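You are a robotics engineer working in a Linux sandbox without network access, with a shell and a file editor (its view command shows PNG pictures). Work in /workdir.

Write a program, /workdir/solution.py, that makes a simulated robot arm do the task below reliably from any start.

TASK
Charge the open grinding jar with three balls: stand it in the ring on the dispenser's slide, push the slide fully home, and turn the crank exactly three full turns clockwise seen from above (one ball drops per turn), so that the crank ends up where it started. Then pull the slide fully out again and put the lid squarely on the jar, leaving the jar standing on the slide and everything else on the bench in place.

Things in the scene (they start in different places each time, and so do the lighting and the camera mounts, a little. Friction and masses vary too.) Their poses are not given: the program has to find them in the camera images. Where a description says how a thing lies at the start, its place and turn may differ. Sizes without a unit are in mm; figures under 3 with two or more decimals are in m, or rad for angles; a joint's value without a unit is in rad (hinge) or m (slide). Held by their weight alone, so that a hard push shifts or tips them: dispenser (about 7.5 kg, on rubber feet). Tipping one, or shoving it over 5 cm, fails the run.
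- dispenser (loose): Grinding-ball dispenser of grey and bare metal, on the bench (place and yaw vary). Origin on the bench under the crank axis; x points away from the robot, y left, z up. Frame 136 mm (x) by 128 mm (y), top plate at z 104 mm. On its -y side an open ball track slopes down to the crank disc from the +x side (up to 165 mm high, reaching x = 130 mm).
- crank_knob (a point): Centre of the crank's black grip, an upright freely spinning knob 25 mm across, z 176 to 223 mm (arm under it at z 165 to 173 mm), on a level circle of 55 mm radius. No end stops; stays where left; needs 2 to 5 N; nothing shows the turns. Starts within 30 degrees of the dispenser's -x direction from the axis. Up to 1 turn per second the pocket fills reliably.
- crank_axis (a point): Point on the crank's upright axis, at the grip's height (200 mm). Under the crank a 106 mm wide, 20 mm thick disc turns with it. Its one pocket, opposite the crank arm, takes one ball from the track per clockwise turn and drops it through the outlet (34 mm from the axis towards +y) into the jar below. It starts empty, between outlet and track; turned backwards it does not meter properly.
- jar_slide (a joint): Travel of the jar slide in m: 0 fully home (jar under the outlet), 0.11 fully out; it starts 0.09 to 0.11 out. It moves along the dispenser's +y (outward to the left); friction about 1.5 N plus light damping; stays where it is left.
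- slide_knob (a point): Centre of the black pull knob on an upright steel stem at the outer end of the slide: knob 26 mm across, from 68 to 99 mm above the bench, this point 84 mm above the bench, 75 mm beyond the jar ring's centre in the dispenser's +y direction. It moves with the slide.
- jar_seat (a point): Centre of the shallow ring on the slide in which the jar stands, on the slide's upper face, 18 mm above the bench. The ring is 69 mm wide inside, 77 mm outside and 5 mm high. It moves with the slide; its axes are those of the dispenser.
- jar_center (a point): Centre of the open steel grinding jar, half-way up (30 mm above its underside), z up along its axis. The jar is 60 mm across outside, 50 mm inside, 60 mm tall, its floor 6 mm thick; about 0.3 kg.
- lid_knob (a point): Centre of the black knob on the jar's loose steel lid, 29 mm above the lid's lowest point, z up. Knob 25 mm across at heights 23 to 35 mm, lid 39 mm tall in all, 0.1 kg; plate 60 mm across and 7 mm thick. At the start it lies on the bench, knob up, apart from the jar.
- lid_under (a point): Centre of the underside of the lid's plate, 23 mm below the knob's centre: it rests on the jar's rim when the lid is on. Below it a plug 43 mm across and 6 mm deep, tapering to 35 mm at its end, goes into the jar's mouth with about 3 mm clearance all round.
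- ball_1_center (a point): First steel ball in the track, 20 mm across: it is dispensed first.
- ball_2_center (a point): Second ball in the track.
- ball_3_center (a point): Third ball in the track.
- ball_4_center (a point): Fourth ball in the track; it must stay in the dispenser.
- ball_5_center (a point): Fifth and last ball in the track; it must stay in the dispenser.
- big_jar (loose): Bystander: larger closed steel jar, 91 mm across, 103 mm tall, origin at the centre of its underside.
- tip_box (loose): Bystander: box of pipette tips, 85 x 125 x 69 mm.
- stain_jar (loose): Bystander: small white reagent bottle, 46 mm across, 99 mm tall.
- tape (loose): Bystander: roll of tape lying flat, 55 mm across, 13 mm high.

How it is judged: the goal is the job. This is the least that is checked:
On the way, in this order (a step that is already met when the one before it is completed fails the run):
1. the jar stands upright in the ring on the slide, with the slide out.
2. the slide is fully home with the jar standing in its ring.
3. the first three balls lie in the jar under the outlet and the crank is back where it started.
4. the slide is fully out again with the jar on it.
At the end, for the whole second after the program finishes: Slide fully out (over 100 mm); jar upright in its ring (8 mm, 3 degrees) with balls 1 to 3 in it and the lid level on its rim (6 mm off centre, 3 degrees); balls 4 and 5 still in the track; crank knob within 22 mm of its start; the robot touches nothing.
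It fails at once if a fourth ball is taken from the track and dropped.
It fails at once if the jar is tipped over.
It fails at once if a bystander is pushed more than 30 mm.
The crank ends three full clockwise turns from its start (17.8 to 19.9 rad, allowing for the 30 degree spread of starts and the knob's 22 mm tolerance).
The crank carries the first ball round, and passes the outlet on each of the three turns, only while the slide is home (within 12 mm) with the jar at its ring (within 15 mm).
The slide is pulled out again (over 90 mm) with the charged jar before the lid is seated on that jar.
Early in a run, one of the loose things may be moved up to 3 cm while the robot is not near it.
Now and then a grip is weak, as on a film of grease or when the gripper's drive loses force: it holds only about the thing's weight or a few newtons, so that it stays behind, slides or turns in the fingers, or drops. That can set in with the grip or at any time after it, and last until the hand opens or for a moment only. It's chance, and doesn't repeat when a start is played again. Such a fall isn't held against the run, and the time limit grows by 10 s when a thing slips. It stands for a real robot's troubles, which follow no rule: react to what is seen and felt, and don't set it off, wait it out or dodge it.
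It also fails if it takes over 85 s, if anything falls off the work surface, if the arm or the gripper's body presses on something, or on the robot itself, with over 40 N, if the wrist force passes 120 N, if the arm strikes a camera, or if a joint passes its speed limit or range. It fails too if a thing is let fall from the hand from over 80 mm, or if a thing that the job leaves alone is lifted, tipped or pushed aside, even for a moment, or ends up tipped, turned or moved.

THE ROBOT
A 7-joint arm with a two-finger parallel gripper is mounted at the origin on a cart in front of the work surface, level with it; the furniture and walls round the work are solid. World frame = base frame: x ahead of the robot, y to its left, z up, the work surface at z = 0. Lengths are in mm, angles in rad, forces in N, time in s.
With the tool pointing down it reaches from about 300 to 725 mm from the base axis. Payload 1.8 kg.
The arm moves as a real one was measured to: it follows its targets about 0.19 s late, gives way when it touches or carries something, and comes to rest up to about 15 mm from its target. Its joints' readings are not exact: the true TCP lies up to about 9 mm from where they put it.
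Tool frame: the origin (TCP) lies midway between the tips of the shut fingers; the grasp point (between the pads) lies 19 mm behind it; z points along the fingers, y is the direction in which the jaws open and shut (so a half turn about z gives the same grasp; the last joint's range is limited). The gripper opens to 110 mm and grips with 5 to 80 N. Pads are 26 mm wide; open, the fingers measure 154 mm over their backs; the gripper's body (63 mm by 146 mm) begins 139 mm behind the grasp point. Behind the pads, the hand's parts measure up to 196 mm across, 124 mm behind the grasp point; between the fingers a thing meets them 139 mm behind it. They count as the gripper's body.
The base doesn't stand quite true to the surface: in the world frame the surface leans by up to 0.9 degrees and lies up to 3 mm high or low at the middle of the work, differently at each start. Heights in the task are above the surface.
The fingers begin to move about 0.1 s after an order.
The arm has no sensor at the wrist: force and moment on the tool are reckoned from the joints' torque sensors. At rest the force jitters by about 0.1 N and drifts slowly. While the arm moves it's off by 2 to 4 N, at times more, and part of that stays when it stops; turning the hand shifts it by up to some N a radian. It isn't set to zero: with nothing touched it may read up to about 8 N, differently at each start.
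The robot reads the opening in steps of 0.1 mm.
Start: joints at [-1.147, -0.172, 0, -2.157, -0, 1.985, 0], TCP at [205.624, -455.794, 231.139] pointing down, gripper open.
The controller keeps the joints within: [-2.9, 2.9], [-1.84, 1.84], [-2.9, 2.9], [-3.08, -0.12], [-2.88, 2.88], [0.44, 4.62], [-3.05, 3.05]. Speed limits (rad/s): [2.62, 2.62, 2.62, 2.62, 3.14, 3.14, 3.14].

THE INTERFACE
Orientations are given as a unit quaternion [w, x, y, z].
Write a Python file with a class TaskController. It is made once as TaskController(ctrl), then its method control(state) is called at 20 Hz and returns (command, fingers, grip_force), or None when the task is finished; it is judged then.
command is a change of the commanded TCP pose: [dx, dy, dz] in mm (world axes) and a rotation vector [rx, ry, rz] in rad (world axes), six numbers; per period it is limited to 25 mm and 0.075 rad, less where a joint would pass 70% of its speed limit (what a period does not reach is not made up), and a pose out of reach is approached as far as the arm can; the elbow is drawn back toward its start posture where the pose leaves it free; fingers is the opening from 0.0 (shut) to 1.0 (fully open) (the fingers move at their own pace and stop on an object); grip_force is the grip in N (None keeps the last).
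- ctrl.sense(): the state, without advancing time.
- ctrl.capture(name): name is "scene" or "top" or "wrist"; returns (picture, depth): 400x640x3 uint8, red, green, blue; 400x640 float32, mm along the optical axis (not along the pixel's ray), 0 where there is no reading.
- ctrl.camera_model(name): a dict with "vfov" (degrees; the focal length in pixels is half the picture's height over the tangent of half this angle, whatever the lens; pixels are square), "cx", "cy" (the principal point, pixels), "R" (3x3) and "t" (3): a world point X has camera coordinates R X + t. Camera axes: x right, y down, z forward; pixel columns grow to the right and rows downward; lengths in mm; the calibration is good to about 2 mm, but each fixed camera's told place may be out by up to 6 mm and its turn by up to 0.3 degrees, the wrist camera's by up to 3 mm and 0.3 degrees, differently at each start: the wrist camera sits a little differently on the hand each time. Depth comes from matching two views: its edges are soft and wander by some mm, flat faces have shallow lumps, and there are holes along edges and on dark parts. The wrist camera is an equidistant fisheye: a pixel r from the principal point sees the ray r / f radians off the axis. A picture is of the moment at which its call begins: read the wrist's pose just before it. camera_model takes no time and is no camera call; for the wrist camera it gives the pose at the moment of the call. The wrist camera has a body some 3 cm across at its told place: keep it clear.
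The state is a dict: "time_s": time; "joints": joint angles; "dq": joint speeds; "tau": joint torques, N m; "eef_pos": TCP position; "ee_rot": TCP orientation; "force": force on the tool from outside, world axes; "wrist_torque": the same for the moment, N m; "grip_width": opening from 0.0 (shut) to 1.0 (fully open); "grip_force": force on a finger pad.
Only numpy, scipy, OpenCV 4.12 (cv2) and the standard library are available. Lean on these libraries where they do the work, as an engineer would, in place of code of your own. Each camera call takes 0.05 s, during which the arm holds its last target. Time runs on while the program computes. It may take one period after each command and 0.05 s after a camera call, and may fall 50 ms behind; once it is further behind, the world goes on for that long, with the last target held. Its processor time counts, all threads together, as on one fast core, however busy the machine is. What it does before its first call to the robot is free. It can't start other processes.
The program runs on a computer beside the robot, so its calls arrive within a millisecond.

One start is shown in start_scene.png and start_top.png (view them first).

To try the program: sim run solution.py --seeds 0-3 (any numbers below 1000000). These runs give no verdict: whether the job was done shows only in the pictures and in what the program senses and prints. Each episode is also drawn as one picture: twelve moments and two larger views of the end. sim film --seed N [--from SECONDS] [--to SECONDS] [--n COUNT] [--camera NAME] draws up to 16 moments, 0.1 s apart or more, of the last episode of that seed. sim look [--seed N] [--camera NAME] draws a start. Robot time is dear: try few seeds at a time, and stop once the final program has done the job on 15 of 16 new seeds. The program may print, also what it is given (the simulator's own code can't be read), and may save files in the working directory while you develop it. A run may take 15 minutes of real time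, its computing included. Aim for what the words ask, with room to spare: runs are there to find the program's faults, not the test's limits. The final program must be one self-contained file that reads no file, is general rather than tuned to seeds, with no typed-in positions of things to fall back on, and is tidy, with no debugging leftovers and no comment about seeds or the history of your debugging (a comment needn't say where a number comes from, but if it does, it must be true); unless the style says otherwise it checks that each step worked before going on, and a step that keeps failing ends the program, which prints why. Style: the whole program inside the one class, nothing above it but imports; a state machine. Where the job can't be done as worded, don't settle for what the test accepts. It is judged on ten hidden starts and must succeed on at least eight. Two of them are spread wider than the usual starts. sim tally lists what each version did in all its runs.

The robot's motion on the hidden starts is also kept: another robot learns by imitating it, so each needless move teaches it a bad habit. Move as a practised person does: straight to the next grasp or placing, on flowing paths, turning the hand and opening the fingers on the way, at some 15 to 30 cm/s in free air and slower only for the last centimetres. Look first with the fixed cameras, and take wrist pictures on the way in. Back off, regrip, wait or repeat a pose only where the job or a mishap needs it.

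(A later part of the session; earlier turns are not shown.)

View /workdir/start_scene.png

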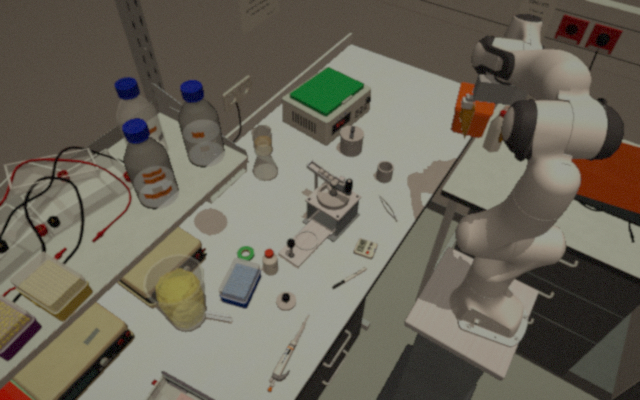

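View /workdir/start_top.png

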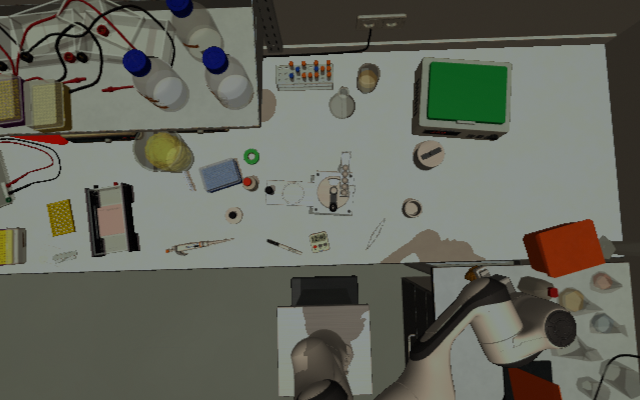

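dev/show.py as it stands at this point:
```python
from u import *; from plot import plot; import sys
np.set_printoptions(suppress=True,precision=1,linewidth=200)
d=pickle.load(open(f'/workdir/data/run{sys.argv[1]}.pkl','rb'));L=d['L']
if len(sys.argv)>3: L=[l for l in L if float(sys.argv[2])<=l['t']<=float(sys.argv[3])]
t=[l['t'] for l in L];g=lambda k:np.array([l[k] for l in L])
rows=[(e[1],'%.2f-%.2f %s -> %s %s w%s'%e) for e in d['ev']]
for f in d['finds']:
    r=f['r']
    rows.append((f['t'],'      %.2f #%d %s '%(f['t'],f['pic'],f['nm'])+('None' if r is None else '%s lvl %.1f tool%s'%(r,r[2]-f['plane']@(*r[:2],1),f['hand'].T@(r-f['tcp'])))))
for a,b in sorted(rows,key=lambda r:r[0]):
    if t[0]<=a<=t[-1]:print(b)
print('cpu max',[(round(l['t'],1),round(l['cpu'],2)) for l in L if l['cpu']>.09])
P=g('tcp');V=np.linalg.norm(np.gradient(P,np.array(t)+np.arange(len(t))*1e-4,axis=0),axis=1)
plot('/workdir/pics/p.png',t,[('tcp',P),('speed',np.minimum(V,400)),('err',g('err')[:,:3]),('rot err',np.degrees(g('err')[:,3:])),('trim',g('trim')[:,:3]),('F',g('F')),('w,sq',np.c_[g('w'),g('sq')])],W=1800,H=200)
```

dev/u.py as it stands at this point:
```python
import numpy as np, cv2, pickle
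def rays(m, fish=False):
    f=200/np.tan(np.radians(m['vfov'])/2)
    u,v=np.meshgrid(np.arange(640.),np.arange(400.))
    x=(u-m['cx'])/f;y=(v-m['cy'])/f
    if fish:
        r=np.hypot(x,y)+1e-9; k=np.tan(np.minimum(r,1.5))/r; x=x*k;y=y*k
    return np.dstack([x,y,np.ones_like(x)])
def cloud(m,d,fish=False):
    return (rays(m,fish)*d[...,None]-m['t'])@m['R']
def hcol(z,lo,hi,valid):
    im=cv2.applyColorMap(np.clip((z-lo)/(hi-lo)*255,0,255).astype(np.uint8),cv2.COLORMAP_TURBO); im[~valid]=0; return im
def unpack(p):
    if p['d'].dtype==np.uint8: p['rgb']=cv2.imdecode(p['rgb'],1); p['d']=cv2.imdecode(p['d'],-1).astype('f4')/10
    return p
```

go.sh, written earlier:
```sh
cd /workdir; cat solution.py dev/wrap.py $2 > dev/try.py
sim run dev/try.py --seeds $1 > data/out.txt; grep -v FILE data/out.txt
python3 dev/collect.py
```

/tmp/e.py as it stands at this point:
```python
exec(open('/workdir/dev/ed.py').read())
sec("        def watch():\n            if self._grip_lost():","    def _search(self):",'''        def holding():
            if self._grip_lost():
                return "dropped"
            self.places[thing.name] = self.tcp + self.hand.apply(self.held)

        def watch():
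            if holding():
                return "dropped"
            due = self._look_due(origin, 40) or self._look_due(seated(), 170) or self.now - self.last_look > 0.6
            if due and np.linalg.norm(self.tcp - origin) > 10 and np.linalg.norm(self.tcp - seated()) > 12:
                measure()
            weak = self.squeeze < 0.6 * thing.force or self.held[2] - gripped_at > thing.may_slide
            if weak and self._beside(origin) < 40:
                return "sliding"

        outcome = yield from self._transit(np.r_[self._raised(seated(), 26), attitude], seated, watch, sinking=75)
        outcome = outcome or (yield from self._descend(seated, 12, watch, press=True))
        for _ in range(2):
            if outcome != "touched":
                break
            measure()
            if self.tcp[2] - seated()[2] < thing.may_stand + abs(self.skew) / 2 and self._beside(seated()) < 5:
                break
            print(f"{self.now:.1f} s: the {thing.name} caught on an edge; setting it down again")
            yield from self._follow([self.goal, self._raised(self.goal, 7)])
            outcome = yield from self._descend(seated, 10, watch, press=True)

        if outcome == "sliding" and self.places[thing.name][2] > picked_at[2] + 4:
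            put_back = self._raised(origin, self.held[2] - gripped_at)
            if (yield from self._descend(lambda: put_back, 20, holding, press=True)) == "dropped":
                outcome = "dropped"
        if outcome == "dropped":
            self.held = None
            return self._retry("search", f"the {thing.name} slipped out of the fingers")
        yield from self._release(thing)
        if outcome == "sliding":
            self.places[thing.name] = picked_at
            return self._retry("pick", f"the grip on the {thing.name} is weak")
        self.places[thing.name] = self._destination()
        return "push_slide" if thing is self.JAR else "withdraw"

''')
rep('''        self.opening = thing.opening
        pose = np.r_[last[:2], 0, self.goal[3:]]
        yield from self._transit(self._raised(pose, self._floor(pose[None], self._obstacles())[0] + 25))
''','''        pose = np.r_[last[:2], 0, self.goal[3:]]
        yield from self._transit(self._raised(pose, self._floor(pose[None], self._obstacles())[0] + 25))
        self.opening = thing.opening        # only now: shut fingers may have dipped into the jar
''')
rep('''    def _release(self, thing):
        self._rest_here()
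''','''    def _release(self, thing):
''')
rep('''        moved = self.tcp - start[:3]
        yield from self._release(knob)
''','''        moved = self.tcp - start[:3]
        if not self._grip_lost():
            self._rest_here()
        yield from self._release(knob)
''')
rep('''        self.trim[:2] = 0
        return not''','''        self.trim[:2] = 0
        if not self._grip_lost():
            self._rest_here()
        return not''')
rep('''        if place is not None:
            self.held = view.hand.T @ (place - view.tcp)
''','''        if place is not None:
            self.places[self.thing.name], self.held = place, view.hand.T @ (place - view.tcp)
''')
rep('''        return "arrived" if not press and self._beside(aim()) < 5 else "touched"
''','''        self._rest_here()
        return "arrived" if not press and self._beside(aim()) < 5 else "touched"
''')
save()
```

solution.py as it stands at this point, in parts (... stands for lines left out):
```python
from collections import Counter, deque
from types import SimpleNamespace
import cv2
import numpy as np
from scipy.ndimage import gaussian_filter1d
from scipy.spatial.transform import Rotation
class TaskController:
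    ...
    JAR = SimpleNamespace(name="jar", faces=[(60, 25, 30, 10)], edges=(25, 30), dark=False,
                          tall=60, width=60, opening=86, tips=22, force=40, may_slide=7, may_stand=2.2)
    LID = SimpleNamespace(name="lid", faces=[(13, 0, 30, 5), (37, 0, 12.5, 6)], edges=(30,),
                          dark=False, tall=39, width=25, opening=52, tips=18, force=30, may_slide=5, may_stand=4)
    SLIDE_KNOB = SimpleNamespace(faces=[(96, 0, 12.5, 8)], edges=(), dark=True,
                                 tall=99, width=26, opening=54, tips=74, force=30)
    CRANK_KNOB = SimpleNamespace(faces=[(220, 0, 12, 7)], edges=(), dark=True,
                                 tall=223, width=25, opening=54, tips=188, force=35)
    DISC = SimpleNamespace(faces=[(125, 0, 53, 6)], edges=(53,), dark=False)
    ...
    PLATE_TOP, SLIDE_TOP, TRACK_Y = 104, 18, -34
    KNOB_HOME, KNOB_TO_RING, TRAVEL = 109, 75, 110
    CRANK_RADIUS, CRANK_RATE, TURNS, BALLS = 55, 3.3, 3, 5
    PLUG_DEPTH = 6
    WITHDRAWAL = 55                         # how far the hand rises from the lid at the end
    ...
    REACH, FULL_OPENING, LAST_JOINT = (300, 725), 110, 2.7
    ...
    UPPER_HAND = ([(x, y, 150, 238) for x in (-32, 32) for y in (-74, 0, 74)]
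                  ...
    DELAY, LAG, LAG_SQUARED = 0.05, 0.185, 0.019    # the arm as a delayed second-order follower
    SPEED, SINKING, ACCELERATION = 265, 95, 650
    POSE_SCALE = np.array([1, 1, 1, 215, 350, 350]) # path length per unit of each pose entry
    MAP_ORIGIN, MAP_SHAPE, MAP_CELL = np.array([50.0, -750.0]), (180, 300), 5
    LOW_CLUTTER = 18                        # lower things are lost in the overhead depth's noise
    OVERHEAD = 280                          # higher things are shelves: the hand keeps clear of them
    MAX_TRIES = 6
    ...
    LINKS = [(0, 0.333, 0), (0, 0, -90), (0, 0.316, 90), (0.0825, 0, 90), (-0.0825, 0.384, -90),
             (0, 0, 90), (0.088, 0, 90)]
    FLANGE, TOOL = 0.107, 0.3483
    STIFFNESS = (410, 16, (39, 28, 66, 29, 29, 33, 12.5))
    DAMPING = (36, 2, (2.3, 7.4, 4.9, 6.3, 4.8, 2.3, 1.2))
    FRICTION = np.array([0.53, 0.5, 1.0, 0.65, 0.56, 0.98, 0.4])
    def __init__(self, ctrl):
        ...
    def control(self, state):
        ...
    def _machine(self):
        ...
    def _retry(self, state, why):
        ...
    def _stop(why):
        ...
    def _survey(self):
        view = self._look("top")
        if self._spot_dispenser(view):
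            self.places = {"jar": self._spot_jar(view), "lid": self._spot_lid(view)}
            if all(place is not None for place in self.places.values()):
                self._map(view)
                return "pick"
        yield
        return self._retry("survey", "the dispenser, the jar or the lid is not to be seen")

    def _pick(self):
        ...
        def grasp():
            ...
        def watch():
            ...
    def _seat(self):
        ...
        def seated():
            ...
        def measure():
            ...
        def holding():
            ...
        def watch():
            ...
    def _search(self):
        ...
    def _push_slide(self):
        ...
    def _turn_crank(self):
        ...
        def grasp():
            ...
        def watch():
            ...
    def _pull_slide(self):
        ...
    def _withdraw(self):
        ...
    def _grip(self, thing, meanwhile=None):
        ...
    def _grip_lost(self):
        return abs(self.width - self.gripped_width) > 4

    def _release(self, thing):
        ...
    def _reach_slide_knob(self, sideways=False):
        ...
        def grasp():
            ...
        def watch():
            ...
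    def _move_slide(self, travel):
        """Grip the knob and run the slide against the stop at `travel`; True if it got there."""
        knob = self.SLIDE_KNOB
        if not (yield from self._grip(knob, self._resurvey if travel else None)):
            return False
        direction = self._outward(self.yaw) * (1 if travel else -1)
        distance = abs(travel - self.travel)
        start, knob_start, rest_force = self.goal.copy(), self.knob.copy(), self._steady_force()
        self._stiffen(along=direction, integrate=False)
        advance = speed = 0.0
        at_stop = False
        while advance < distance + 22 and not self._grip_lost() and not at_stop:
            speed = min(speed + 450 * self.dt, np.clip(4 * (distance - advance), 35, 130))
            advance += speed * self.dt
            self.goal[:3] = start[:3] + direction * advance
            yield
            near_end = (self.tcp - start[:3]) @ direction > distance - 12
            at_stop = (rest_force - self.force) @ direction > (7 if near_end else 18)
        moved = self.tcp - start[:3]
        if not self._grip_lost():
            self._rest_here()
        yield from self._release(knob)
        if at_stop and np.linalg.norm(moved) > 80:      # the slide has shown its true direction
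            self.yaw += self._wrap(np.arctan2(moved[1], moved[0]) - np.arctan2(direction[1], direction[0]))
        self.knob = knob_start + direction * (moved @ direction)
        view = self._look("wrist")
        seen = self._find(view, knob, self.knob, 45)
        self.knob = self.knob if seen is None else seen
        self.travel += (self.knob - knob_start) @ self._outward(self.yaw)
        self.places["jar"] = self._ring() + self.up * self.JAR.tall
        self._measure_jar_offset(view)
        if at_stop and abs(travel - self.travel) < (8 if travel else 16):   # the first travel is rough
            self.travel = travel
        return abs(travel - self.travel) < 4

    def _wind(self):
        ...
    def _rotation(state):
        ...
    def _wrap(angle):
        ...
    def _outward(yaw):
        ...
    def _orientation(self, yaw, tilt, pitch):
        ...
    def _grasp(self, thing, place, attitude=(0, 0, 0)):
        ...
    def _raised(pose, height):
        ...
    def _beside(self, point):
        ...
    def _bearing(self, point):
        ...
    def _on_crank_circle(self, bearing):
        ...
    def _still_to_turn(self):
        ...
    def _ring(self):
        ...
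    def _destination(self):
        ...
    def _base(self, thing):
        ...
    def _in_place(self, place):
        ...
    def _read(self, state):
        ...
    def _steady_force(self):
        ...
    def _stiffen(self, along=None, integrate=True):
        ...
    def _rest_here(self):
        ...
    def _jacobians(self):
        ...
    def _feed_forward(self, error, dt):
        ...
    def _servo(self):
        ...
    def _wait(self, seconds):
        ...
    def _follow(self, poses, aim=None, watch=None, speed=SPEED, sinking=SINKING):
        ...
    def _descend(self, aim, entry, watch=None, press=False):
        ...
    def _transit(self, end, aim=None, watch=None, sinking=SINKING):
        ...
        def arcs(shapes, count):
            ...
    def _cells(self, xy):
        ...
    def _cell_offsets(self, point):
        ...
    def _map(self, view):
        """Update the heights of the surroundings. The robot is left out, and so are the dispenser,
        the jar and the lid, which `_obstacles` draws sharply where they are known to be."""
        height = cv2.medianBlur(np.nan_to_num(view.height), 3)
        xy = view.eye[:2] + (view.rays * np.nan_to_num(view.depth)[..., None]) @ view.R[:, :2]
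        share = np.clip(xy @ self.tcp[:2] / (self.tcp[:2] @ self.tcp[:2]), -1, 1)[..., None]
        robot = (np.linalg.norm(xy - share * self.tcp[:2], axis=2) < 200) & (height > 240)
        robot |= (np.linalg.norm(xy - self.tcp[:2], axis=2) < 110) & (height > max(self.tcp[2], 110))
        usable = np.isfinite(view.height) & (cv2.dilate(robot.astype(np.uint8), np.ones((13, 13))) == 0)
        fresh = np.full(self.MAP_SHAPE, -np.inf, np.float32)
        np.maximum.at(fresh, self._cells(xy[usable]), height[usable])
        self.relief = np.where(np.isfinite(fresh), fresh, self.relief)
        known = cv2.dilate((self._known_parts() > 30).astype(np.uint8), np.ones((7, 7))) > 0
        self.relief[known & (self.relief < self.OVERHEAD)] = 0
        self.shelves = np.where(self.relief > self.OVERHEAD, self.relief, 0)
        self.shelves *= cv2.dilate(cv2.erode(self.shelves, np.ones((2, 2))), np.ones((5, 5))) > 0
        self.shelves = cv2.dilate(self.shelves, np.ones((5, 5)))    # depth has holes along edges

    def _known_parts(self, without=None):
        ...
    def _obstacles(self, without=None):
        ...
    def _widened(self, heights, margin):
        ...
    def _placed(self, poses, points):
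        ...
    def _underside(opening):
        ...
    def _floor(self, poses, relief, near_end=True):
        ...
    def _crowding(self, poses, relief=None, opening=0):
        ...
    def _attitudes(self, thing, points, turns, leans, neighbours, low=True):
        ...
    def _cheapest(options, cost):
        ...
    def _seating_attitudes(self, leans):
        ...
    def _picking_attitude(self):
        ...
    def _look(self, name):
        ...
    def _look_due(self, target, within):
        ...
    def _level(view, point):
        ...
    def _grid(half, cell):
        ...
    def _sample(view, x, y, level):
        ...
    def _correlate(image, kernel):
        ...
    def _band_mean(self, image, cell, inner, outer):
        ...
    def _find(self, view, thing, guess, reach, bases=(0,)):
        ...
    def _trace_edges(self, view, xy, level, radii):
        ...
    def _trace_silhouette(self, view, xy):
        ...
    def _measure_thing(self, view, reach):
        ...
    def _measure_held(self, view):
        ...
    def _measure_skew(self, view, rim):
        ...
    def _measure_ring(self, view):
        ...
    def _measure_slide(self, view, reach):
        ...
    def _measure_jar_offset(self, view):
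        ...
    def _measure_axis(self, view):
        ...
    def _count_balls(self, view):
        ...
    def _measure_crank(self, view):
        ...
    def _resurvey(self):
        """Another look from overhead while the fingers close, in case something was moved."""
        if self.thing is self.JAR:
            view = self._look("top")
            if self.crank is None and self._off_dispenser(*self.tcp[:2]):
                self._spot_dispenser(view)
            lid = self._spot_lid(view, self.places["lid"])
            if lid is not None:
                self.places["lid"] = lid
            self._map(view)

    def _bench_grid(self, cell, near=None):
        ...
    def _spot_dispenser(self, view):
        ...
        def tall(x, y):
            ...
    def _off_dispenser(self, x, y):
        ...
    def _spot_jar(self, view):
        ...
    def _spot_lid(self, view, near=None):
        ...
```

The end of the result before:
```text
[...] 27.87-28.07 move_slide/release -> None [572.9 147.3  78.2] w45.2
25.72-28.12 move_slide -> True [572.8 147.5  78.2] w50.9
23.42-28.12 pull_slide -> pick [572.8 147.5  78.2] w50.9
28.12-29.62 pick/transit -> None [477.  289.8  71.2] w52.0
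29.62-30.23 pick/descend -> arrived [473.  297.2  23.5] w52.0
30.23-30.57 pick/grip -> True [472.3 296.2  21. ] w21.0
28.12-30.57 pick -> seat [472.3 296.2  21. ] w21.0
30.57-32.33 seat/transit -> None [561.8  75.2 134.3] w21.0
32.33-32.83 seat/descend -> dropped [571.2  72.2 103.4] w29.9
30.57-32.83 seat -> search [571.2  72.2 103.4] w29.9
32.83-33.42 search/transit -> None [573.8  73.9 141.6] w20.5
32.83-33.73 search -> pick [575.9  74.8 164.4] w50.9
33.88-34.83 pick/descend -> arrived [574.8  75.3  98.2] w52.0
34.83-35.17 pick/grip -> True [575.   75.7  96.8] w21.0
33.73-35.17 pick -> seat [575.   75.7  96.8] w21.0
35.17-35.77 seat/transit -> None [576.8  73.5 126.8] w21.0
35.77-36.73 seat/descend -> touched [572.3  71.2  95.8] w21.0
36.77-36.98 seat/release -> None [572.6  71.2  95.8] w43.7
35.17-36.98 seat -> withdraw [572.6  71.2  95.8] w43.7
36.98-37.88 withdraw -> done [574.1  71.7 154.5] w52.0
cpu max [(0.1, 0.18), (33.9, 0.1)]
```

```bash
cd /workdir/dev; python3 show.py 85 3 16;  python3 show.py 95 7 40; python3 - <<'EOF'
import pickle,numpy as np
np.set_printoptions(suppress=True,precision=1,linewidth=200)
for k,a,b in ((85,5.3,7.3),(95,10.5,12.8),(95,31.5,32.4),(95,35,36)):
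  d=pickle.load(open(f'/workdir/data/run{k}.pkl','rb'));print()
  for l in d['L']:
    if a<l['t']<b: print('%.2f'%l['t'],l['nm'],l['tcp'],l['goal'][2].round(1),np.degrees(l['goal'][3:]),l['F'],round(l['w'],1),round(l['sq'],1))
EOF
```

```text
      3.77 #1 JAR [477.3 400.1  55.8] lvl 57.6 tool[ 111.2 -138.3  111. ]
      4.12 #2 JAR [477.9 404.8  57.7] lvl 58.3 tool[ 78.5 -71.6  80.1]
      4.47 #3 JAR [478.4 405.   58.7] lvl 58.5 tool[ 17.7 -20.4  46.5]
0.05-4.62 pick/transit -> None [479.6 400.9  89.4] w86.0
      4.82 #4 JAR [477.8 405.   59.4] lvl 59.0 tool[-8.7  1.  14.5]
      5.17 #5 JAR [477.3 405.5  59.9] lvl 59.4 tool[ -0.7  -0.9 -13.9]
4.62-5.37 pick/descend -> arrived [479.6 410.   26.6] w86.0
5.37-5.71 pick/grip -> True [479.6 410.4  24.1] w57.9
0.05-5.71 pick -> seat [479.6 410.4  24.1] w57.9
5.71-5.81 seat/transit -> sliding [479.8 410.7  24. ] w58.3
5.81-6.01 seat/release -> None [479.3 411.   23.6] w79.3
5.71-6.01 seat -> pick [479.3 411.   23.6] w79.3
6.06-6.06 pick/descend -> arrived [478.9 411.5  23.5] w83.7
      6.06 #7 JAR [476.2 407.   60.4] lvl 59.7 tool[  6.8   0.7 -36.5]
6.06-6.39 pick/grip -> True [478.5 412.2  23.3] w56.6
6.01-6.39 pick -> seat [478.5 412.2  23.3] w56.6
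      6.89 #9 JAR [472.2 406.6  74.2] lvl 73.3 tool[  6.9   0.4 -36.8]
6.39-7.04 seat/transit -> sliding [478.1 407.6  70.6] w56.6
7.04-7.14 seat/descend -> dropped [474.6 397.6  78.5] w33.9
6.39-7.14 seat -> search [474.6 397.6  78.5] w33.9
7.14-7.94 search/transit -> None [477.3 404.3 151.5] w0.4
7.14-8.24 search -> pick [473.4 399.4 164.5] w66.2
      8.24 #10 JAR [479.9 402.7  57.6] lvl 57.3 tool[-28.5   3.  103.8]
      8.24 #10 SLIDE_KNOB [643.  199.5  97.9] lvl 96.0 tool[-48.6 261.4  55.6]
      8.58 #11 JAR [479.8 402.8  57.3] lvl 57.0 tool[-26.   3. 103.]
      8.93 #12 JAR [479.7 403.3  58.4] lvl 58.1 tool[-20.9   2.5  66.4]
8.24-9.08 pick/transit -> None [483.3 403.2  91.3] w86.0
      9.28 #13 JAR [478.1 404.3  59.6] lvl 59.1 tool[-9.1 -2.1 13.1]
      9.63 #14 JAR [477.6 404.8  60. ] lvl 59.4 tool[ -1.1  -2.2 -12.2]
9.08-9.83 pick/descend -> arrived [479.1 407.5  26.6] w86.0
9.83-10.18 pick/grip -> True [479.2 407.4  24.1] w56.0
8.24-10.18 pick -> seat [479.2 407.4  24.1] w56.0
      10.68 #16 JAR [475.3 402.7  72.7] lvl 71.8 tool[  8.5   0.3 -35.3]
      11.03 #17 JAR [481.4 379.6 115.3] lvl 115.0 tool[  8.7  -0.2 -35.2]
      11.57 #18 JAR [515.3 234.5 118.3] lvl 119.3 tool[  8.5   0.3 -35.3]
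      11.57 #18 SLIDE_KNOB [639.5 194.   95.5] lvl 96.0 tool[ 14.4 130.2  -8.7]
      11.93 #19 JAR [549.8 161.6 126.4] lvl 128.4 tool[  8.7  -0.2 -35.2]
      11.93 #19 SLIDE_KNOB [640.8 189.8  93.4] lvl 96.0 tool[49.3 78.9 12.5]
12.28-12.28 ring -> 0.0 -0.81 w0.0
      12.28 #20 JAR [612.6 113.6 122. ] lvl 124.6 tool[  8.6   0.2 -35.2]
      12.28 #20 SLIDE_KNOB [642.1 187.9  92. ] lvl 96.0 tool[75.  14.1 16.6]
10.18-12.38 seat/transit -> None [633.7 115.   81.5] w56.0
12.62-12.62 ring -> 0.0 -0.81 w0.0
      12.62 #21 JAR [638.1 114.6 102.4] lvl 105.0 tool[  8.5  -0.1 -35.1]
      12.62 #21 SLIDE_KNOB [641.8 187.9  92.1] lvl 96.0 tool[75.1 -9.6 -4. ]
12.38-13.57 seat/descend -> touched [643.2 115.   38.9] w56.0
13.62-13.62 ring -> -0.18 -0.99 w0.0
      13.62 #22 JAR [642.9 112.8  75.3] lvl 77.9 tool[  8.6   0.2 -35.4]
      13.62 #22 SLIDE_KNOB [641.8 189.9  92.1] lvl 96.0 tool[ 85.7 -15.3 -29.2]
13.62-13.82 seat/release -> None [644.9 115.   39.7] w78.2
10.18-13.82 seat -> push_slide [644.9 115.   39.7] w78.2
      13.97 #23 SLIDE_KNOB [641.8 189.9  92.2] lvl 96.0 tool[ 84.4 -18.1 -27.8]
      14.32 #24 SLIDE_KNOB [641.8 188.9  92.1] lvl 96.0 tool[ 76.7 -16.2  -8.8]
      14.68 #25 SLIDE_KNOB [641.4 188.4  92. ] lvl 96.0 tool[ 57.1 -13.4  35.9]
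      15.03 #26 SLIDE_KNOB [642.9 192.2  93.9] lvl 96.0 tool[45.8 -5.3 28.3]
      15.38 #27 SLIDE_KNOB [643.3 194.1  95.3] lvl 96.0 tool[ 4.6 -9.6 34.3]
13.82-15.43 push_slide/transit -> None [646.  191.6 131. ] w86.0
      15.72 #28 SLIDE_KNOB [642.3 194.1  95.8] lvl 96.0 tool[-0.4 -3.7 13.8]
cpu max []
7.01-7.01 ring -> -0.2 -3.48 w0.0
      7.01 #12 JAR [632.1 128.1 104. ] lvl 101.1 tool[  5.7  -0.2 -36.8]
      7.01 #12 SLIDE_KNOB [640.6 202.1  97.3] lvl 96.0 tool[ 77.3   5.  -15.8]
6.71-7.81 seat/descend -> touched [638.6 127.4  42.9] w57.5
7.86-7.86 ring -> -0.2 -3.69 w0.0
      7.86 #13 JAR [638.  126.   80.3] lvl 77.4 tool[  5.4   0.2 -37.1]
      7.86 #13 SLIDE_KNOB [640.5 202.6  97.2] lvl 96.0 tool[ 83.9  -0.5 -39.7]
7.86-8.06 seat/release -> None [639.3 126.8  43.2] w78.9
4.76-8.06 seat -> push_slide [639.3 126.8  43.2] w78.9
      8.21 #14 SLIDE_KNOB [640.4 202.6  97.2] lvl 96.0 tool[ 85.3  -1.9 -39.3]
      8.56 #15 SLIDE_KNOB [640.8 202.   97.2] lvl 96.0 tool[ 80.1  -4.6 -19. ]
      8.91 #16 SLIDE_KNOB [640.4 202.1  97.5] lvl 96.0 tool[63.9 -6.4 27.9]
      9.26 #17 SLIDE_KNOB [641.1 204.7  99.4] lvl 96.0 tool[40.  -7.6 23.7]
8.06-9.51 push_slide/transit -> None [643.8 203.2 134.8] w86.0
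      9.61 #18 SLIDE_KNOB [640.4 207.7 100.3] lvl 96.0 tool[  1.3 -13.2  31.4]
      9.96 #19 SLIDE_KNOB [641.  207.1 100.5] lvl 96.0 tool[ 0.6 -0.7  0.2]
9.51-10.16 push_slide/descend -> arrived [643.3 208.6  80.8] w54.0
      10.21 #20 JAR [639.7 129.1  82.3] lvl 76.7 tool[-79.6   2.3  -1.2]
10.21-10.51 move_slide/grip -> True [644.3 207.4  77.7] w23.6
12.31-12.51 move_slide/release -> None [638.2 109.7  77.9] w46.0
10.21-12.56 move_slide -> False [638.2 109.9  78. ] w51.2
8.06-12.56 push_slide -> push_slide [638.2 109.9  78. ] w51.2
12.56-12.56 push_slide/descend -> arrived [638.2 109.9  78. ] w51.2
      12.56 #21 SLIDE_KNOB [635.  108.8 100.4] lvl 96.0 tool[ -0.8   3.3 -22.5]
      12.56 #21 JAR None
      12.61 #22 JAR None
12.61-12.91 move_slide/grip -> True [638.3 111.4  78.3] w23.7
13.56-13.76 move_slide/release -> None [638.3 111.4  78.3] w46.0
12.61-13.81 move_slide -> True [638.3 111.5  78.3] w51.2
12.56-13.81 push_slide -> turn_crank [638.3 111.5  78.3] w51.2
      13.81 #23 SLIDE_KNOB [635.1 108.6 100.4] lvl 96.0 tool[ -2.8   3.2 -22.1]
      13.81 #23 JAR None
      14.71 #24 DISC [629.6  -2.7 131.6] lvl 124.6 tool[-89.2   0.6  67.8]
      14.71 #24 SLIDE_KNOB [634.7 105.9 100.7] lvl 96.0 tool[19.5 -9.9 96.5]
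      14.71 #24 CRANK_KNOB [574.6  16.6 225.7] lvl 220.0 tool[-74.1 -28.1 -38. ]
      15.06 #25 DISC [628.1  -3.3 131.2] lvl 124.6 tool[-51.3  16.5 126.1]
      15.06 #25 SLIDE_KNOB [635.7 100.7 100. ] lvl 96.0 tool[ 53.4  11.4 155.6]
      15.06 #25 CRANK_KNOB [573.6  10.6 225.4] lvl 220.0 tool[-42.2 -20.6  23.2]
13.81-15.36 turn_crank/transit -> None [578.1  17.9 255. ] w54.0
      15.41 #26 DISC [628.2  -6.5 130.3] lvl 124.6 tool[-17.9  44.9 127.7]
      15.41 #26 SLIDE_KNOB [635.9  98.3  98.8] lvl 96.0 tool[ 87.9  44.5 156.5]
      15.41 #26 CRANK_KNOB [574.6   8.6 224.5] lvl 220.0 tool[-8.7 -4.5 30.5]
      15.76 #27 DISC [627.7  -6.6 129.9] lvl 124.6 tool[-8.8 55.9 99.4]
      15.76 #27 SLIDE_KNOB [635.8  98.7  98.4] lvl 96.0 tool[ 97.7  57.1 127.7]
      15.76 #27 CRANK_KNOB [572.6   8.6 224.1] lvl 220.0 tool[0.  0.7 4.5]
15.36-16.11 turn_crank/descend -> arrived [573.    8.4 192.6] w54.0
16.11-16.41 turn_crank/grip -> True [574.2   8.4 190.5] w21.8
16.41-22.61 wind -> True [575.5  12.6 190.3] w21.8
22.61-22.81 turn_crank/release -> None [576.5  14.6 189.3] w44.9
13.81-22.86 turn_crank -> pull_slide [576.2  13.8 188.3] w50.8
      22.86 #29 CRANK_KNOB [576.3  18.1 224. ] lvl 220.0 tool[  2.2   0.1 -34.8]
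      23.21 #30 SLIDE_KNOB [635.7 100.4  98.5] lvl 96.0 tool[93.2 50.6 90.2]
      23.56 #31 SLIDE_KNOB [635.6  98.8  98.4] lvl 96.0 tool[ 94.6  41.7 139.4]
      23.91 #32 SLIDE_KNOB [635.2 100.5  99.7] lvl 96.0 tool[ 67.3  12.8 154.7]
      24.26 #33 SLIDE_KNOB [634.7 104.6 100.5] lvl 96.0 tool[ 34.5  -7.8 112.3]
22.86-24.56 pull_slide/transit -> None [630.  102.3 138.3] w54.0
      24.61 #34 SLIDE_KNOB [634.5 109.3 100.8] lvl 96.0 tool[ 7.4 -6.3 37.1]
      24.96 #35 SLIDE_KNOB [635.4 108.  100.6] lvl 96.0 tool[ 0.5 -4.9  6.8]
24.56-25.26 pull_slide/descend -> arrived [640.8 108.4  79.6] w54.0
25.26-25.56 move_slide/grip -> True [638.8 109.   76.8] w23.6
27.41-27.61 move_slide/release -> None [647.4 218.8  77.2] w46.0
25.26-27.66 move_slide -> True [649.1 219.6  77.7] w51.1
22.86-27.66 pull_slide -> pick [649.1 219.6  77.7] w51.1
      27.66 #37 SLIDE_KNOB [642.  219.1 100.2] lvl 96.0 tool[ -0.3   1.1 -23.7]
      27.66 #37 JAR [640.9 141.5  82. ] lvl 76.6 tool[-77.6  -0.   -4. ]
      30.17 #38 LID None
      30.52 #39 LID [ 474.  -352.6   19.8] lvl 12.9 tool[-102.8   26.    69.7]
      30.87 #40 LID [ 473.  -354.6   18.4] lvl 12.9 tool[-28.2  12.2  61.1]
27.66-30.97 pick/transit -> None [ 472.9 -345.6   74.1] w52.0
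      31.22 #41 LID [ 473.  -354.7   17.8] lvl 12.9 tool[-0.2  5.  37.5]
30.97-31.57 pick/descend -> arrived [ 471.6 -355.6   24.6] w52.0
31.57-31.87 pick/grip -> True [ 472.5 -355.3   21.1] w21.0
27.66-31.87 pick -> seat [ 472.5 -355.3   21.1] w21.0
31.87-32.02 seat/transit -> sliding [ 472.5 -355.2   21. ] w20.9
32.02-32.22 seat/release -> None [ 473.4 -355.    21.3] w43.7
31.87-32.22 seat -> pick [ 473.4 -355.    21.3] w43.7
32.27-32.27 pick/descend -> arrived [ 473.4 -355.5   21.2] w49.1
      32.27 #42 LID [ 473.5 -353.7   17.8] lvl 13.0 tool[ 1.4 -0.   3.4]
32.27-32.62 pick/grip -> True [ 473.  -356.6   20.7] w18.8
32.22-32.62 pick -> seat [ 473.  -356.6   20.7] w18.8
      33.07 #43 LID [ 471.9 -352.7   28.7] lvl 23.6 tool[ 3.1 -0.   2.8]
      33.42 #44 LID [ 475.8 -318.4   66.9] lvl 62.0 tool[ 3.1 -0.   2.8]
      34.07 #45 LID [ 458.9 -142.7   90.1] lvl 86.5 tool[3.1 0.  2.7]
      34.72 #46 LID [466.7  24.6 113.4] lvl 110.6 tool[ 3.1 -0.   2.8]
      34.72 #46 SLIDE_KNOB None
      35.07 #47 LID [513.1 103.9 125.1] lvl 122.3 tool[ 3.1 -0.   2.8]
      35.07 #47 SLIDE_KNOB [639.  214.6  98.3] lvl 96.0 tool[121.5 119.   28.4]
      35.42 #48 LID [587.5 137.1 129.4] lvl 125.9 tool[1.1 0.1 2.7]
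      35.42 #48 SLIDE_KNOB [643.  214.   98.7] lvl 96.0 tool[81.8 50.3 32.8]
32.62-35.67 seat/transit -> None [624.9 131.2 131.2] w18.8
      35.77 #49 LID [625.  131.  126.6] lvl 122.8 tool[1.  0.1 2.9]
      35.77 #49 SLIDE_KNOB [643.2 213.8  98.2] lvl 96.0 tool[85.6 11.8 29.3]
cpu max []

5.32 pick/descend [480.2 409.8  29.4] 25.1 [ 45.   0. -18.] [-2.8 -7.3 -2.7] 86.0 0.0
5.37 pick/grip [479.6 410.   26.6] 25.1 [ 45.   0. -18.] [-1.5 -6.8 -2.3] 86.0 0.0
5.47 pick/grip [479.  410.1  24.1] 25.1 [ 45.   0. -18.] [-1.7 -6.9 -2.4] 86.0 0.0
5.61 pick/grip [479.4 410.4  24.2] 25.1 [ 45.   0. -18.] [-2.3 -7.4 -2.2] 57.9 40.0
5.66 pick/grip [479.4 410.4  24.1] 25.1 [ 45.   0. -18.] [-2.7 -7.5 -0.9] 57.9 40.0
5.71 seat/transit [479.6 410.4  24.1] 25.8 [ 45.   0. -18.] [-2.9 -7.5 -0.8] 57.9 40.0
5.76 seat/transit [479.7 410.6  24.1] 28.9 [ 45.   0. -18.] [-2.3 -7.6 -1.2] 56.8 41.0
5.81 seat/release [479.8 410.7  24. ] 24.1 [ 45.   0. -18.] [-1.7 -7.3 -1.4] 58.3 13.3
5.86 seat/release [479.8 410.7  24.1] 24.1 [ 45.   0. -18.] [-1.6 -7.4 -2.2] 58.5 11.5
5.91 seat/release [479.7 410.8  24.1] 24.1 [ 45.   0. -18.] [-1.8 -7.6 -2. ] 58.5 11.3
5.96 seat/release [479.7 410.8  23.8] 24.1 [ 45.   0. -18.] [-2.  -7.3 -1.8] 67.6 0.0
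6.06 pick/grip [478.9 411.5  23.5] 24.1 [ 45.   0. -18.] [-1.6 -7.3 -1.5] 83.7 0.0
6.16 pick/grip [478.3 412.2  23.4] 24.1 [ 45.   0. -18.] [-1.9 -7.4 -2.1] 85.7 0.0
6.29 pick/grip [478.5 412.3  23.4] 24.1 [ 45.   0. -18.] [-1.9 -6.5 -2.1] 56.6 40.0
6.34 pick/grip [478.5 412.2  23.3] 24.1 [ 45.   0. -18.] [-2.  -6.9 -1.8] 56.6 40.0
6.39 seat/transit [478.5 412.2  23.3] 25.0 [ 45.   0. -18.] [-2.3 -7.  -1.2] 56.6 40.0
6.44 seat/transit [478.5 412.2  23.3] 28.1 [ 45.   0. -18.] [-2.1 -7.  -1.8] 56.6 40.0
6.49 seat/transit [478.5 412.3  23.4] 32.9 [ 45.   0. -18.] [-2.  -7.  -2.1] 56.6 40.0
6.54 seat/transit [478.5 412.3  23.4] 39.3 [ 45.   0. -18.] [-0.9 -6.9 -3.2] 56.6 40.0
6.59 seat/transit [478.3 412.4  23.5] 47.4 [ 45.   0. -18.] [-0.5 -6.9 -4.5] 56.6 40.0
6.64 seat/transit [477.4 412.5  23.7] 55.8 [ 45.1   0.  -18. ] [-1.  -6.3 -6. ] 56.6 40.0
6.69 seat/transit [476.  412.4  24.4] 62.4 [ 45.2   0.  -18. ] [-1.2 -6.3 -6.1] 56.6 40.0
6.74 seat/transit [475.1 412.   26.6] 66.9 [ 45.5   0.  -18. ] [-0.7 -6.1 -7.1] 56.6 40.0
6.79 seat/transit [474.7 411.2  30.8] 69.9 [ 45.9   0.  -18. ] [-2.1 -7.1 -7.7] 56.6 40.0
6.89 seat/transit [475.5 409.3  44.9] 72.7 [ 47.1   0.  -18. ] [-3.4 -5.6 -8. ] 56.6 40.0
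6.94 seat/transit [476.3 408.5  53.7] 73.3 [ 47.9   0.  -18. ] [-2.2 -5.6 -7.5] 56.6 40.0
6.99 seat/transit [477.4 407.9  62.5] 73.9 [ 48.8   0.  -18. ] [-1.7 -6.  -4.8] 57.3 25.0
7.04 seat/descend [478.1 407.6  70.6] 67.6 [ 46.1   0.  -18. ] [-0.3 -5.  -2.6] 56.6 22.0
7.09 seat/descend [476.8 404.4  76. ] 63.8 [ 46.1   0.  -18. ] [-0.9 -3.5 -4.4] 55.6 21.6
7.14 search/transit [474.6 397.6  78.5] 65.5 [ 46.1   0.  -18. ] [-2.3 -6.8 -2.3] 33.9 0.0
7.19 search/transit [474.9 388.8  79.3] 68.6 [ 46.1   0.  -18. ] [ -2.5 -10.3  -0.8] 11.8 0.0
7.24 search/transit [476.7 384.2  79.2] 73.4 [ 46.1   0.  -18. ] [ -1.5 -10.3  -0.3] 4.1 0.0
7.29 search/transit [476.9 383.8  78.2] 79.8 [ 46.1   0.  -18. ] [-1.3 -9.5 -1.8] 1.4 0.0

10.51 move_slide [644.3 207.4  77.7] 77.7 [86.3 15.  -0. ] [-2.4 -3.1  1. ] 23.6 29.9
10.56 move_slide [644.3 207.4  77.7] 77.7 [86.3 15.  -0. ] [-2.5 -3.   0.9] 23.6 29.9
10.61 move_slide [644.3 207.4  77.7] 77.7 [86.3 15.  -0. ] [-2.6 -3.   1. ] 23.6 29.9
10.66 move_slide [644.3 207.4  77.7] 77.7 [86.3 15.  -0. ] [-2.5 -3.1  1. ] 23.6 29.9
10.71 move_slide [644.3 207.3  77.7] 77.7 [86.3 15.  -0. ] [-2.5 -2.5  1. ] 23.6 29.9
10.76 move_slide [644.3 207.2  77.7] 77.7 [86.3 15.  -0. ] [-2.2 -1.1  0.2] 23.6 29.9
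10.81 move_slide [644.3 206.9  77.7] 77.7 [86.3 15.  -0. ] [-2.8 -0.2  0.1] 23.6 29.9
10.86 move_slide [644.2 205.9  77.7] 77.7 [86.3 15.  -0. ] [-2.3  0.7 -1.2] 23.6 29.9
10.91 move_slide [644.1 203.6  77.7] 77.7 [86.3 15.  -0. ] [-2.1  0.3 -1.4] 23.6 29.9
10.96 move_slide [643.9 199.7  77.7] 77.7 [86.3 15.  -0. ] [-1.9  0.7 -1.7] 23.6 29.9
11.01 move_slide [643.5 194.3  77.7] 77.7 [86.3 15.  -0. ] [-1.9  0.4 -0.5] 23.6 29.9
11.06 move_slide [643.1 187.7  77.7] 77.7 [86.3 15.  -0. ] [-1.9  0.1 -1.8] 23.6 29.9
11.11 move_slide [642.7 180.1  77.7] 77.7 [86.3 15.  -0. ] [-2.4 -0.2 -2. ] 23.6 29.9
11.16 move_slide [642.2 172.4  77.8] 77.7 [86.3 15.  -0. ] [-1.7 -2.1 -1.2] 23.6 29.9
11.21 move_slide [641.8 164.8  77.8] 77.7 [86.3 15.  -0. ] [-1.7 -0.9 -0.9] 23.6 29.9
11.26 move_slide [641.3 157.7  77.8] 77.7 [86.3 15.  -0. ] [-3.7 -1.4 -0.9] 23.6 29.9
11.31 move_slide [641.  151.1  77.8] 77.7 [86.3 15.  -0. ] [-2.6 -2.7 -0.8] 23.6 29.9
11.36 move_slide [640.6 145.2  77.8] 77.7 [86.3 15.  -0. ] [-3.3 -1.8  0. ] 23.6 29.9
11.41 move_slide [640.3 139.8  77.8] 77.7 [86.3 15.  -0. ] [-3.1 -1.5 -0.3] 23.6 29.9
11.46 move_slide [640.  135.1  77.9] 77.7 [86.3 15.  -0. ] [-3.6 -2.  -0.3] 23.6 29.9
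11.51 move_slide [639.7 131.1  77.9] 77.7 [86.3 15.  -0. ] [-2.7 -2.7 -1.1] 23.6 29.9
11.56 move_slide [639.6 127.8  77.9] 77.7 [86.3 15.  -0. ] [-3.3 -1.8 -1.1] 23.6 29.9
11.61 move_slide [639.4 125.1  77.9] 77.7 [86.3 15.  -0. ] [-1.9 -1.7 -2.1] 23.6 29.9
11.66 move_slide [639.3 123.1  77.9] 77.7 [86.3 15.  -0. ] [-1.5 -1.2 -1.2] 23.6 29.9
11.71 move_slide [639.2 121.5  77.9] 77.7 [86.3 15.  -0. ] [-2.5 -1.6 -0.6] 23.6 29.9
11.76 move_slide [639.1 120.2  77.9] 77.7 [86.3 15.  -0. ] [-3.  -1.7 -0.5] 23.6 29.9
11.81 move_slide [639.  118.9  77.9] 77.7 [86.3 15.  -0. ] [-3.  -1.8 -0.7] 23.6 29.9
11.86 move_slide [638.9 117.6  77.9] 77.7 [86.3 15.  -0. ] [-2.9 -2.  -0.2] 23.6 29.9
11.91 move_slide [638.8 116.1  77.9] 77.7 [86.3 15.  -0. ] [-3.5 -1.  -0. ] 23.6 29.9
11.96 move_slide [638.7 114.4  77.9] 77.7 [86.3 15.  -0. ] [-3.2 -1.3 -0.4] 23.6 29.9
12.01 move_slide [638.6 112.6  77.9] 77.7 [86.3 15.  -0. ] [-3.8 -1.2 -0.3] 23.6 29.9
12.06 move_slide [638.5 110.7  77.9] 77.7 [86.3 15.  -0. ] [-2.8 -0.3  0.1] 23.6 29.9
12.11 move_slide [638.4 108.8  77.9] 77.7 [86.3 15.  -0. ] [-3.8 -0.4  0.9] 23.6 29.9
12.16 move_slide [638.4 108.7  77.9] 77.7 [86.3 15.  -0. ] [-2.6  0.9 -0.6] 23.6 29.9
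12.21 move_slide [638.4 108.7  77.9] 77.7 [86.3 15.  -0. ] [-3.7  2.2  0.7] 23.7 29.9
12.26 move_slide [638.4 108.6  77.9] 77.7 [86.3 15.  -0. ] [-3.1  3.   0. ] 23.7 29.9
12.31 move_slide/release [638.4 108.5  77.9] 77.9 [86.3 15.  -0. ] [-3.5  3.8  0. ] 23.7 29.9
12.36 move_slide/release [638.4 108.5  77.9] 77.9 [86.3 15.  -0. ] [-3.1  4.8 -0.4] 23.7 29.9
12.41 move_slide/release [638.4 108.7  77.9] 77.9 [86.3 15.  -0. ] [-2.8  3.6 -0.1] 23.7 29.9
12.46 move_slide/release [638.2 109.3  77.9] 77.9 [86.3 15.  -0. ] [-0.4 -2.  -2. ] 32.8 0.0
12.61 move_slide/grip [638.2 110.1  78. ] 77.9 [86.3 15.  -0. ] [-0.9 -2.8 -2. ] 53.0 0.0
12.66 move_slide/grip [638.1 110.4  78. ] 77.9 [86.3 15.  -0. ] [-1.  -2.9 -2.1] 53.6 0.0
12.71 move_slide/grip [638.1 110.7  78. ] 77.9 [86.3 15.  -0. ] [-1.3 -3.2 -1.9] 53.8 0.0
12.76 move_slide/grip [638.1 111.   78.1] 77.9 [86.3 15.  -0. ] [-1.4 -3.3 -2. ] 44.9 0.0

31.52 pick/descend [ 471.8 -354.9   27.3] 22.8 [86.5  0.   0. ] [ 0.  -3.  -1.9] 52.0 0.0
31.57 pick/grip [ 471.6 -355.6   24.6] 22.8 [86.5  0.   0. ] [ 0.3 -4.3 -2.6] 52.0 0.0
31.62 pick/grip [ 471.5 -355.8   22.7] 22.8 [86.5  0.   0. ] [-0.6 -5.1 -2.4] 52.0 0.0
31.67 pick/grip [ 471.6 -355.6   21.7] 22.8 [86.5  0.   0. ] [-0.6 -4.6 -2.6] 52.0 0.0
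31.72 pick/grip [ 471.8 -355.2   21.4] 22.8 [86.5  0.   0. ] [-0.4 -4.2 -2.4] 43.0 0.0
31.77 pick/grip [ 472.2 -355.2   21.2] 22.8 [86.5  0.   0. ] [-0.7 -4.  -2.5] 26.2 0.1
31.82 pick/grip [ 472.5 -355.2   21. ] 22.8 [86.5  0.   0. ] [-1.6 -3.9  0.2] 21.0 30.0
31.87 seat/transit [ 472.5 -355.3   21.1] 22.8 [86.5  0.   0. ] [-1.2 -4.1 -1.5] 21.0 30.0
31.92 seat/transit [ 472.5 -355.4   21.1] 25.9 [86.5  0.   0. ] [-1.1 -3.8 -1.8] 21.0 30.0
31.97 seat/transit [ 472.5 -355.3   21.1] 30.7 [86.5  0.   0. ] [-0.7 -3.9 -1.9] 19.6 22.5
32.02 seat/release [ 472.5 -355.2   21. ] 21.6 [86.5 -0.   0. ] [-0.8 -4.  -2.5] 20.9 12.0
32.07 seat/release [ 472.5 -355.3   21.2] 21.6 [86.5 -0.   0. ] [-1.3 -3.8 -4. ] 21.0 11.1
32.12 seat/release [ 472.5 -355.4   21.5] 21.6 [86.5 -0.   0. ] [-1.6 -4.2 -3.3] 21.1 11.0
32.17 seat/release [ 473.1 -354.9   21.5] 21.6 [86.5 -0.   0. ] [-1.3 -3.9 -3. ] 30.1 0.0
32.27 pick/grip [ 473.4 -355.5   21.2] 21.6 [86.5 -0.   0. ] [-1.1 -4.4 -3.1] 49.1 0.0
32.32 pick/grip [ 473.1 -356.1   21. ] 21.6 [86.5 -0.   0. ] [-0.4 -4.  -2.4] 51.0 0.0
32.37 pick/grip [ 472.9 -356.6   21. ] 21.6 [86.5 -0.   0. ] [-0.4 -4.1 -2.2] 51.7 0.0

35.07 seat/transit [523.5 111.1 129.3] 132.6 [86.5 -0.   0. ] [-2.2 -4.6 -4.6] 18.8 30.0
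35.12 seat/transit [534.7 120.  130.4] 133.4 [86.5 -0.   0. ] [-1.5 -2.5 -3.3] 18.8 30.0
35.17 seat/transit [545.3 127.3 130.9] 134.2 [86.5 -0.   0. ] [-0.5 -2.6 -3.9] 18.8 30.0
35.22 seat/transit [555.9 132.1 131.1] 134.8 [86.5 -0.   0. ] [-1.3 -2.  -4.8] 18.8 30.0
35.27 seat/transit [566.7 135.1 131.3] 135.3 [86.5 -0.   0. ] [-0.5 -4.1 -3.5] 18.8 30.0
35.32 seat/transit [577.2 136.2 131.6] 135.3 [86.5 -0.   0. ] [-2.2 -3.7 -3. ] 18.8 30.0
35.42 seat/transit [596.6 135.2 132.6] 132.0 [86.5 -0.   0. ] [-0.4 -3.1 -4.5] 18.8 30.0
35.47 seat/transit [605.2 134.3 133.2] 128.1 [86.5 -0.   0. ] [-0.6 -5.  -2.8] 18.8 30.0
35.52 seat/transit [612.5 133.8 133.5] 123.8 [86.5 -0.   0. ] [-1.4 -3.7 -3.1] 18.8 30.0
35.57 seat/transit [619.3 133.6 133.6] 119.7 [86.5 -0.   0. ] [-2.9 -3.2 -3.6] 18.8 30.0
35.62 seat/transit [625.6 133.5 133.1] 117.7 [86.5 -0.   0. ] [-21.6 -11.7  -1.3] 18.8 30.0
35.67 seat/descend [624.9 131.2 131.2] 114.0 [86.5 -0.   0. ] [-21.5  -7.4   2.5] 18.8 30.0
35.77 seat/descend [625.1 128.8 127.6] 106.5 [86.5 -0.   0. ] [-12.9  -9.5   1. ] 18.8 30.0
35.82 seat/descend [626.  127.3 125.4] 103.8 [86.5 -0.   0. ] [-26.1  -5.8   8. ] 18.8 30.0
```

```bash
cd /workdir/dev; cat > /tmp/m.py <<'EOF'
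import sys; sys.path[:0]=['/workdir','/workdir/dev']
from u import *
from types import SimpleNamespace
from solution import TaskController as T
d=pickle.load(open('/workdir/data/run95.pkl','rb'));tops=[unpack(p) for p in d['pics'] if p['n']=='top'];cur=[tops[0]]
c=T(SimpleNamespace(sense=lambda:cur[0]['st'],camera_model=lambda n:cur[0]['m'],capture=lambda n:(cur[0]['rgb'],cur[0]['d'])))
try: next(c._survey())
except StopIteration: pass
print(c.travel,np.degrees(c.yaw))
out=[]
for i,p in enumerate(tops):
    cur[0]=p
    if i: c._resurvey(); print(c.travel,np.degrees(c.yaw),c.axis,c.knob)
    im=hcol(np.maximum(c._obstacles(),c.shelves),0,400,np.ones(c.MAP_SHAPE,bool))[::-1,::-1]
    out.append(np.hstack([cv2.resize(im,(640,400),interpolation=0),p['rgb'][...,::-1]]))
cv2.imwrite('/workdir/pics/w.png',np.vstack(out))
EOF
python3 /tmp/m.py
```

View /workdir/pics/w.png

```text
94.23994680934308 -2.8228968033914006
94.31934000158702 -3.2450905628962663 [621.5  -7.5 125. ] [633.00934654 195.49332245  96.        ]
94.31934000158702 -3.2450905628962663 [621.5  -7.5 125. ] [633.00934654 195.49332245  96.        ]
```

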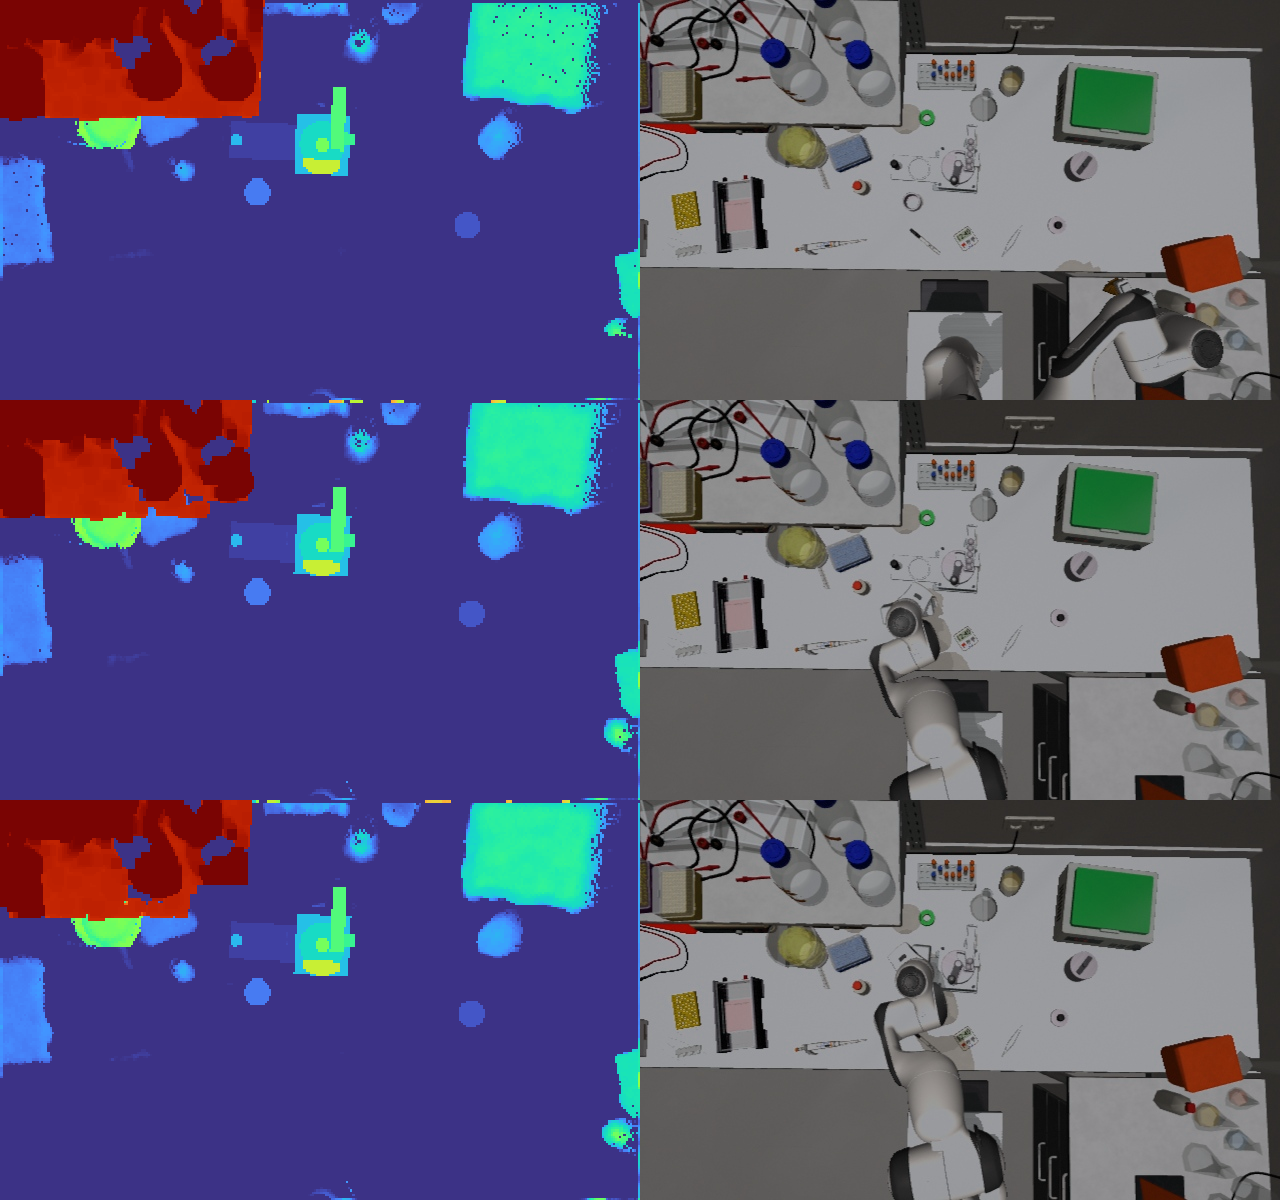

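```bash
cd /workdir && cat > /tmp/e.py <<'EOF'
exec(open('/workdir/dev/ed.py').read())
rep('''        self.shelves = np.where(self.relief > self.OVERHEAD, self.relief, 0)
        self.shelves *= cv2.dilate(cv2.erode(self.shelves, np.ones((2, 2))), np.ones((5, 5))) > 0
        self.shelves = cv2.dilate(self.shelves, np.ones((5, 5)))    # depth has holes along edges
''','''
    def _map_shelves(self):
        """Done once, while the arm is still far from them."""
        shelves = np.where(self.relief > self.OVERHEAD, self.relief, 0)
        shelves *= cv2.dilate(cv2.erode(shelves, np.ones((2, 2))), np.ones((5, 5))) > 0
        self.shelves = cv2.dilate(shelves, np.ones((5, 5)))         # depth has holes along edges
''')
rep('''                self._map(view)
                return "pick"''','''                self._map(view)
                self._map_shelves()
                return "pick"''')
rep("return abs(self.width - self.gripped_width) > 4","return self.width < self.gripped_width - 5")
rep("advance < distance + 22","advance < distance + 30")
sec("        if at_stop and abs(travel - self.travel) <","    def _wind",'''        # On the way in the travel is only roughly known; `_turn_crank` checks it against the disc.
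        short = travel - self.travel if travel else self.travel
        if short > ((8 if travel else 16) if at_stop else 3):
            return False
        self.travel = travel
        return True

''')
save()
EOF
python3 /tmp/e.py;  bash dev/go.sh 95,88,26
```

```text
seed 95: ran (38.34 s, 0.44 s of it while the program computed)
  peaks (forces smoothed over 0.04 s; joint_speed as a share of its limit): {'wrist_N': 9.2, 'joint_speed': 0.56}
  printed:
    in_place jar [ 2.3 -2.6 -1.5] True
    balls 2
    35.0 s: the lid caught on an edge; setting it down again
    in_place lid [ 4.8 -0.4 -0. ] True
    Done: the jar is charged and closed.
seed 88: ran (35.69 s, 0.49 s of it while the program computed)
  peaks (forces smoothed over 0.04 s; joint_speed as a share of its limit): {'wrist_N': 8.24, 'joint_speed': 0.39}
  printed:
    in_place jar [ 1.6 -2.3 -1.1] True
    balls 2
    in_place lid [1.  0.5 0.4] True
    Done: the jar is charged and closed.
seed 26: ran (33.67 s, 0.42 s of it while the program computed)
  peaks (forces smoothed over 0.04 s; joint_speed as a share of its limit): {'wrist_N': 9.77, 'joint_speed': 0.37}
  printed:
    in_place jar [ 1.2 -2.  -1.3] True
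    balls 2
    in_place lid [-0.6 -3.7  0.1] True
    Done: the jar is charged and closed.
seed 26 drawn, picture: /workdir/pics/film_63_26.png
seed 88 drawn, picture: /workdir/pics/film_63_88.png
seed 95 drawn, picture: /workdir/pics/film_63_95.png
3 run
```

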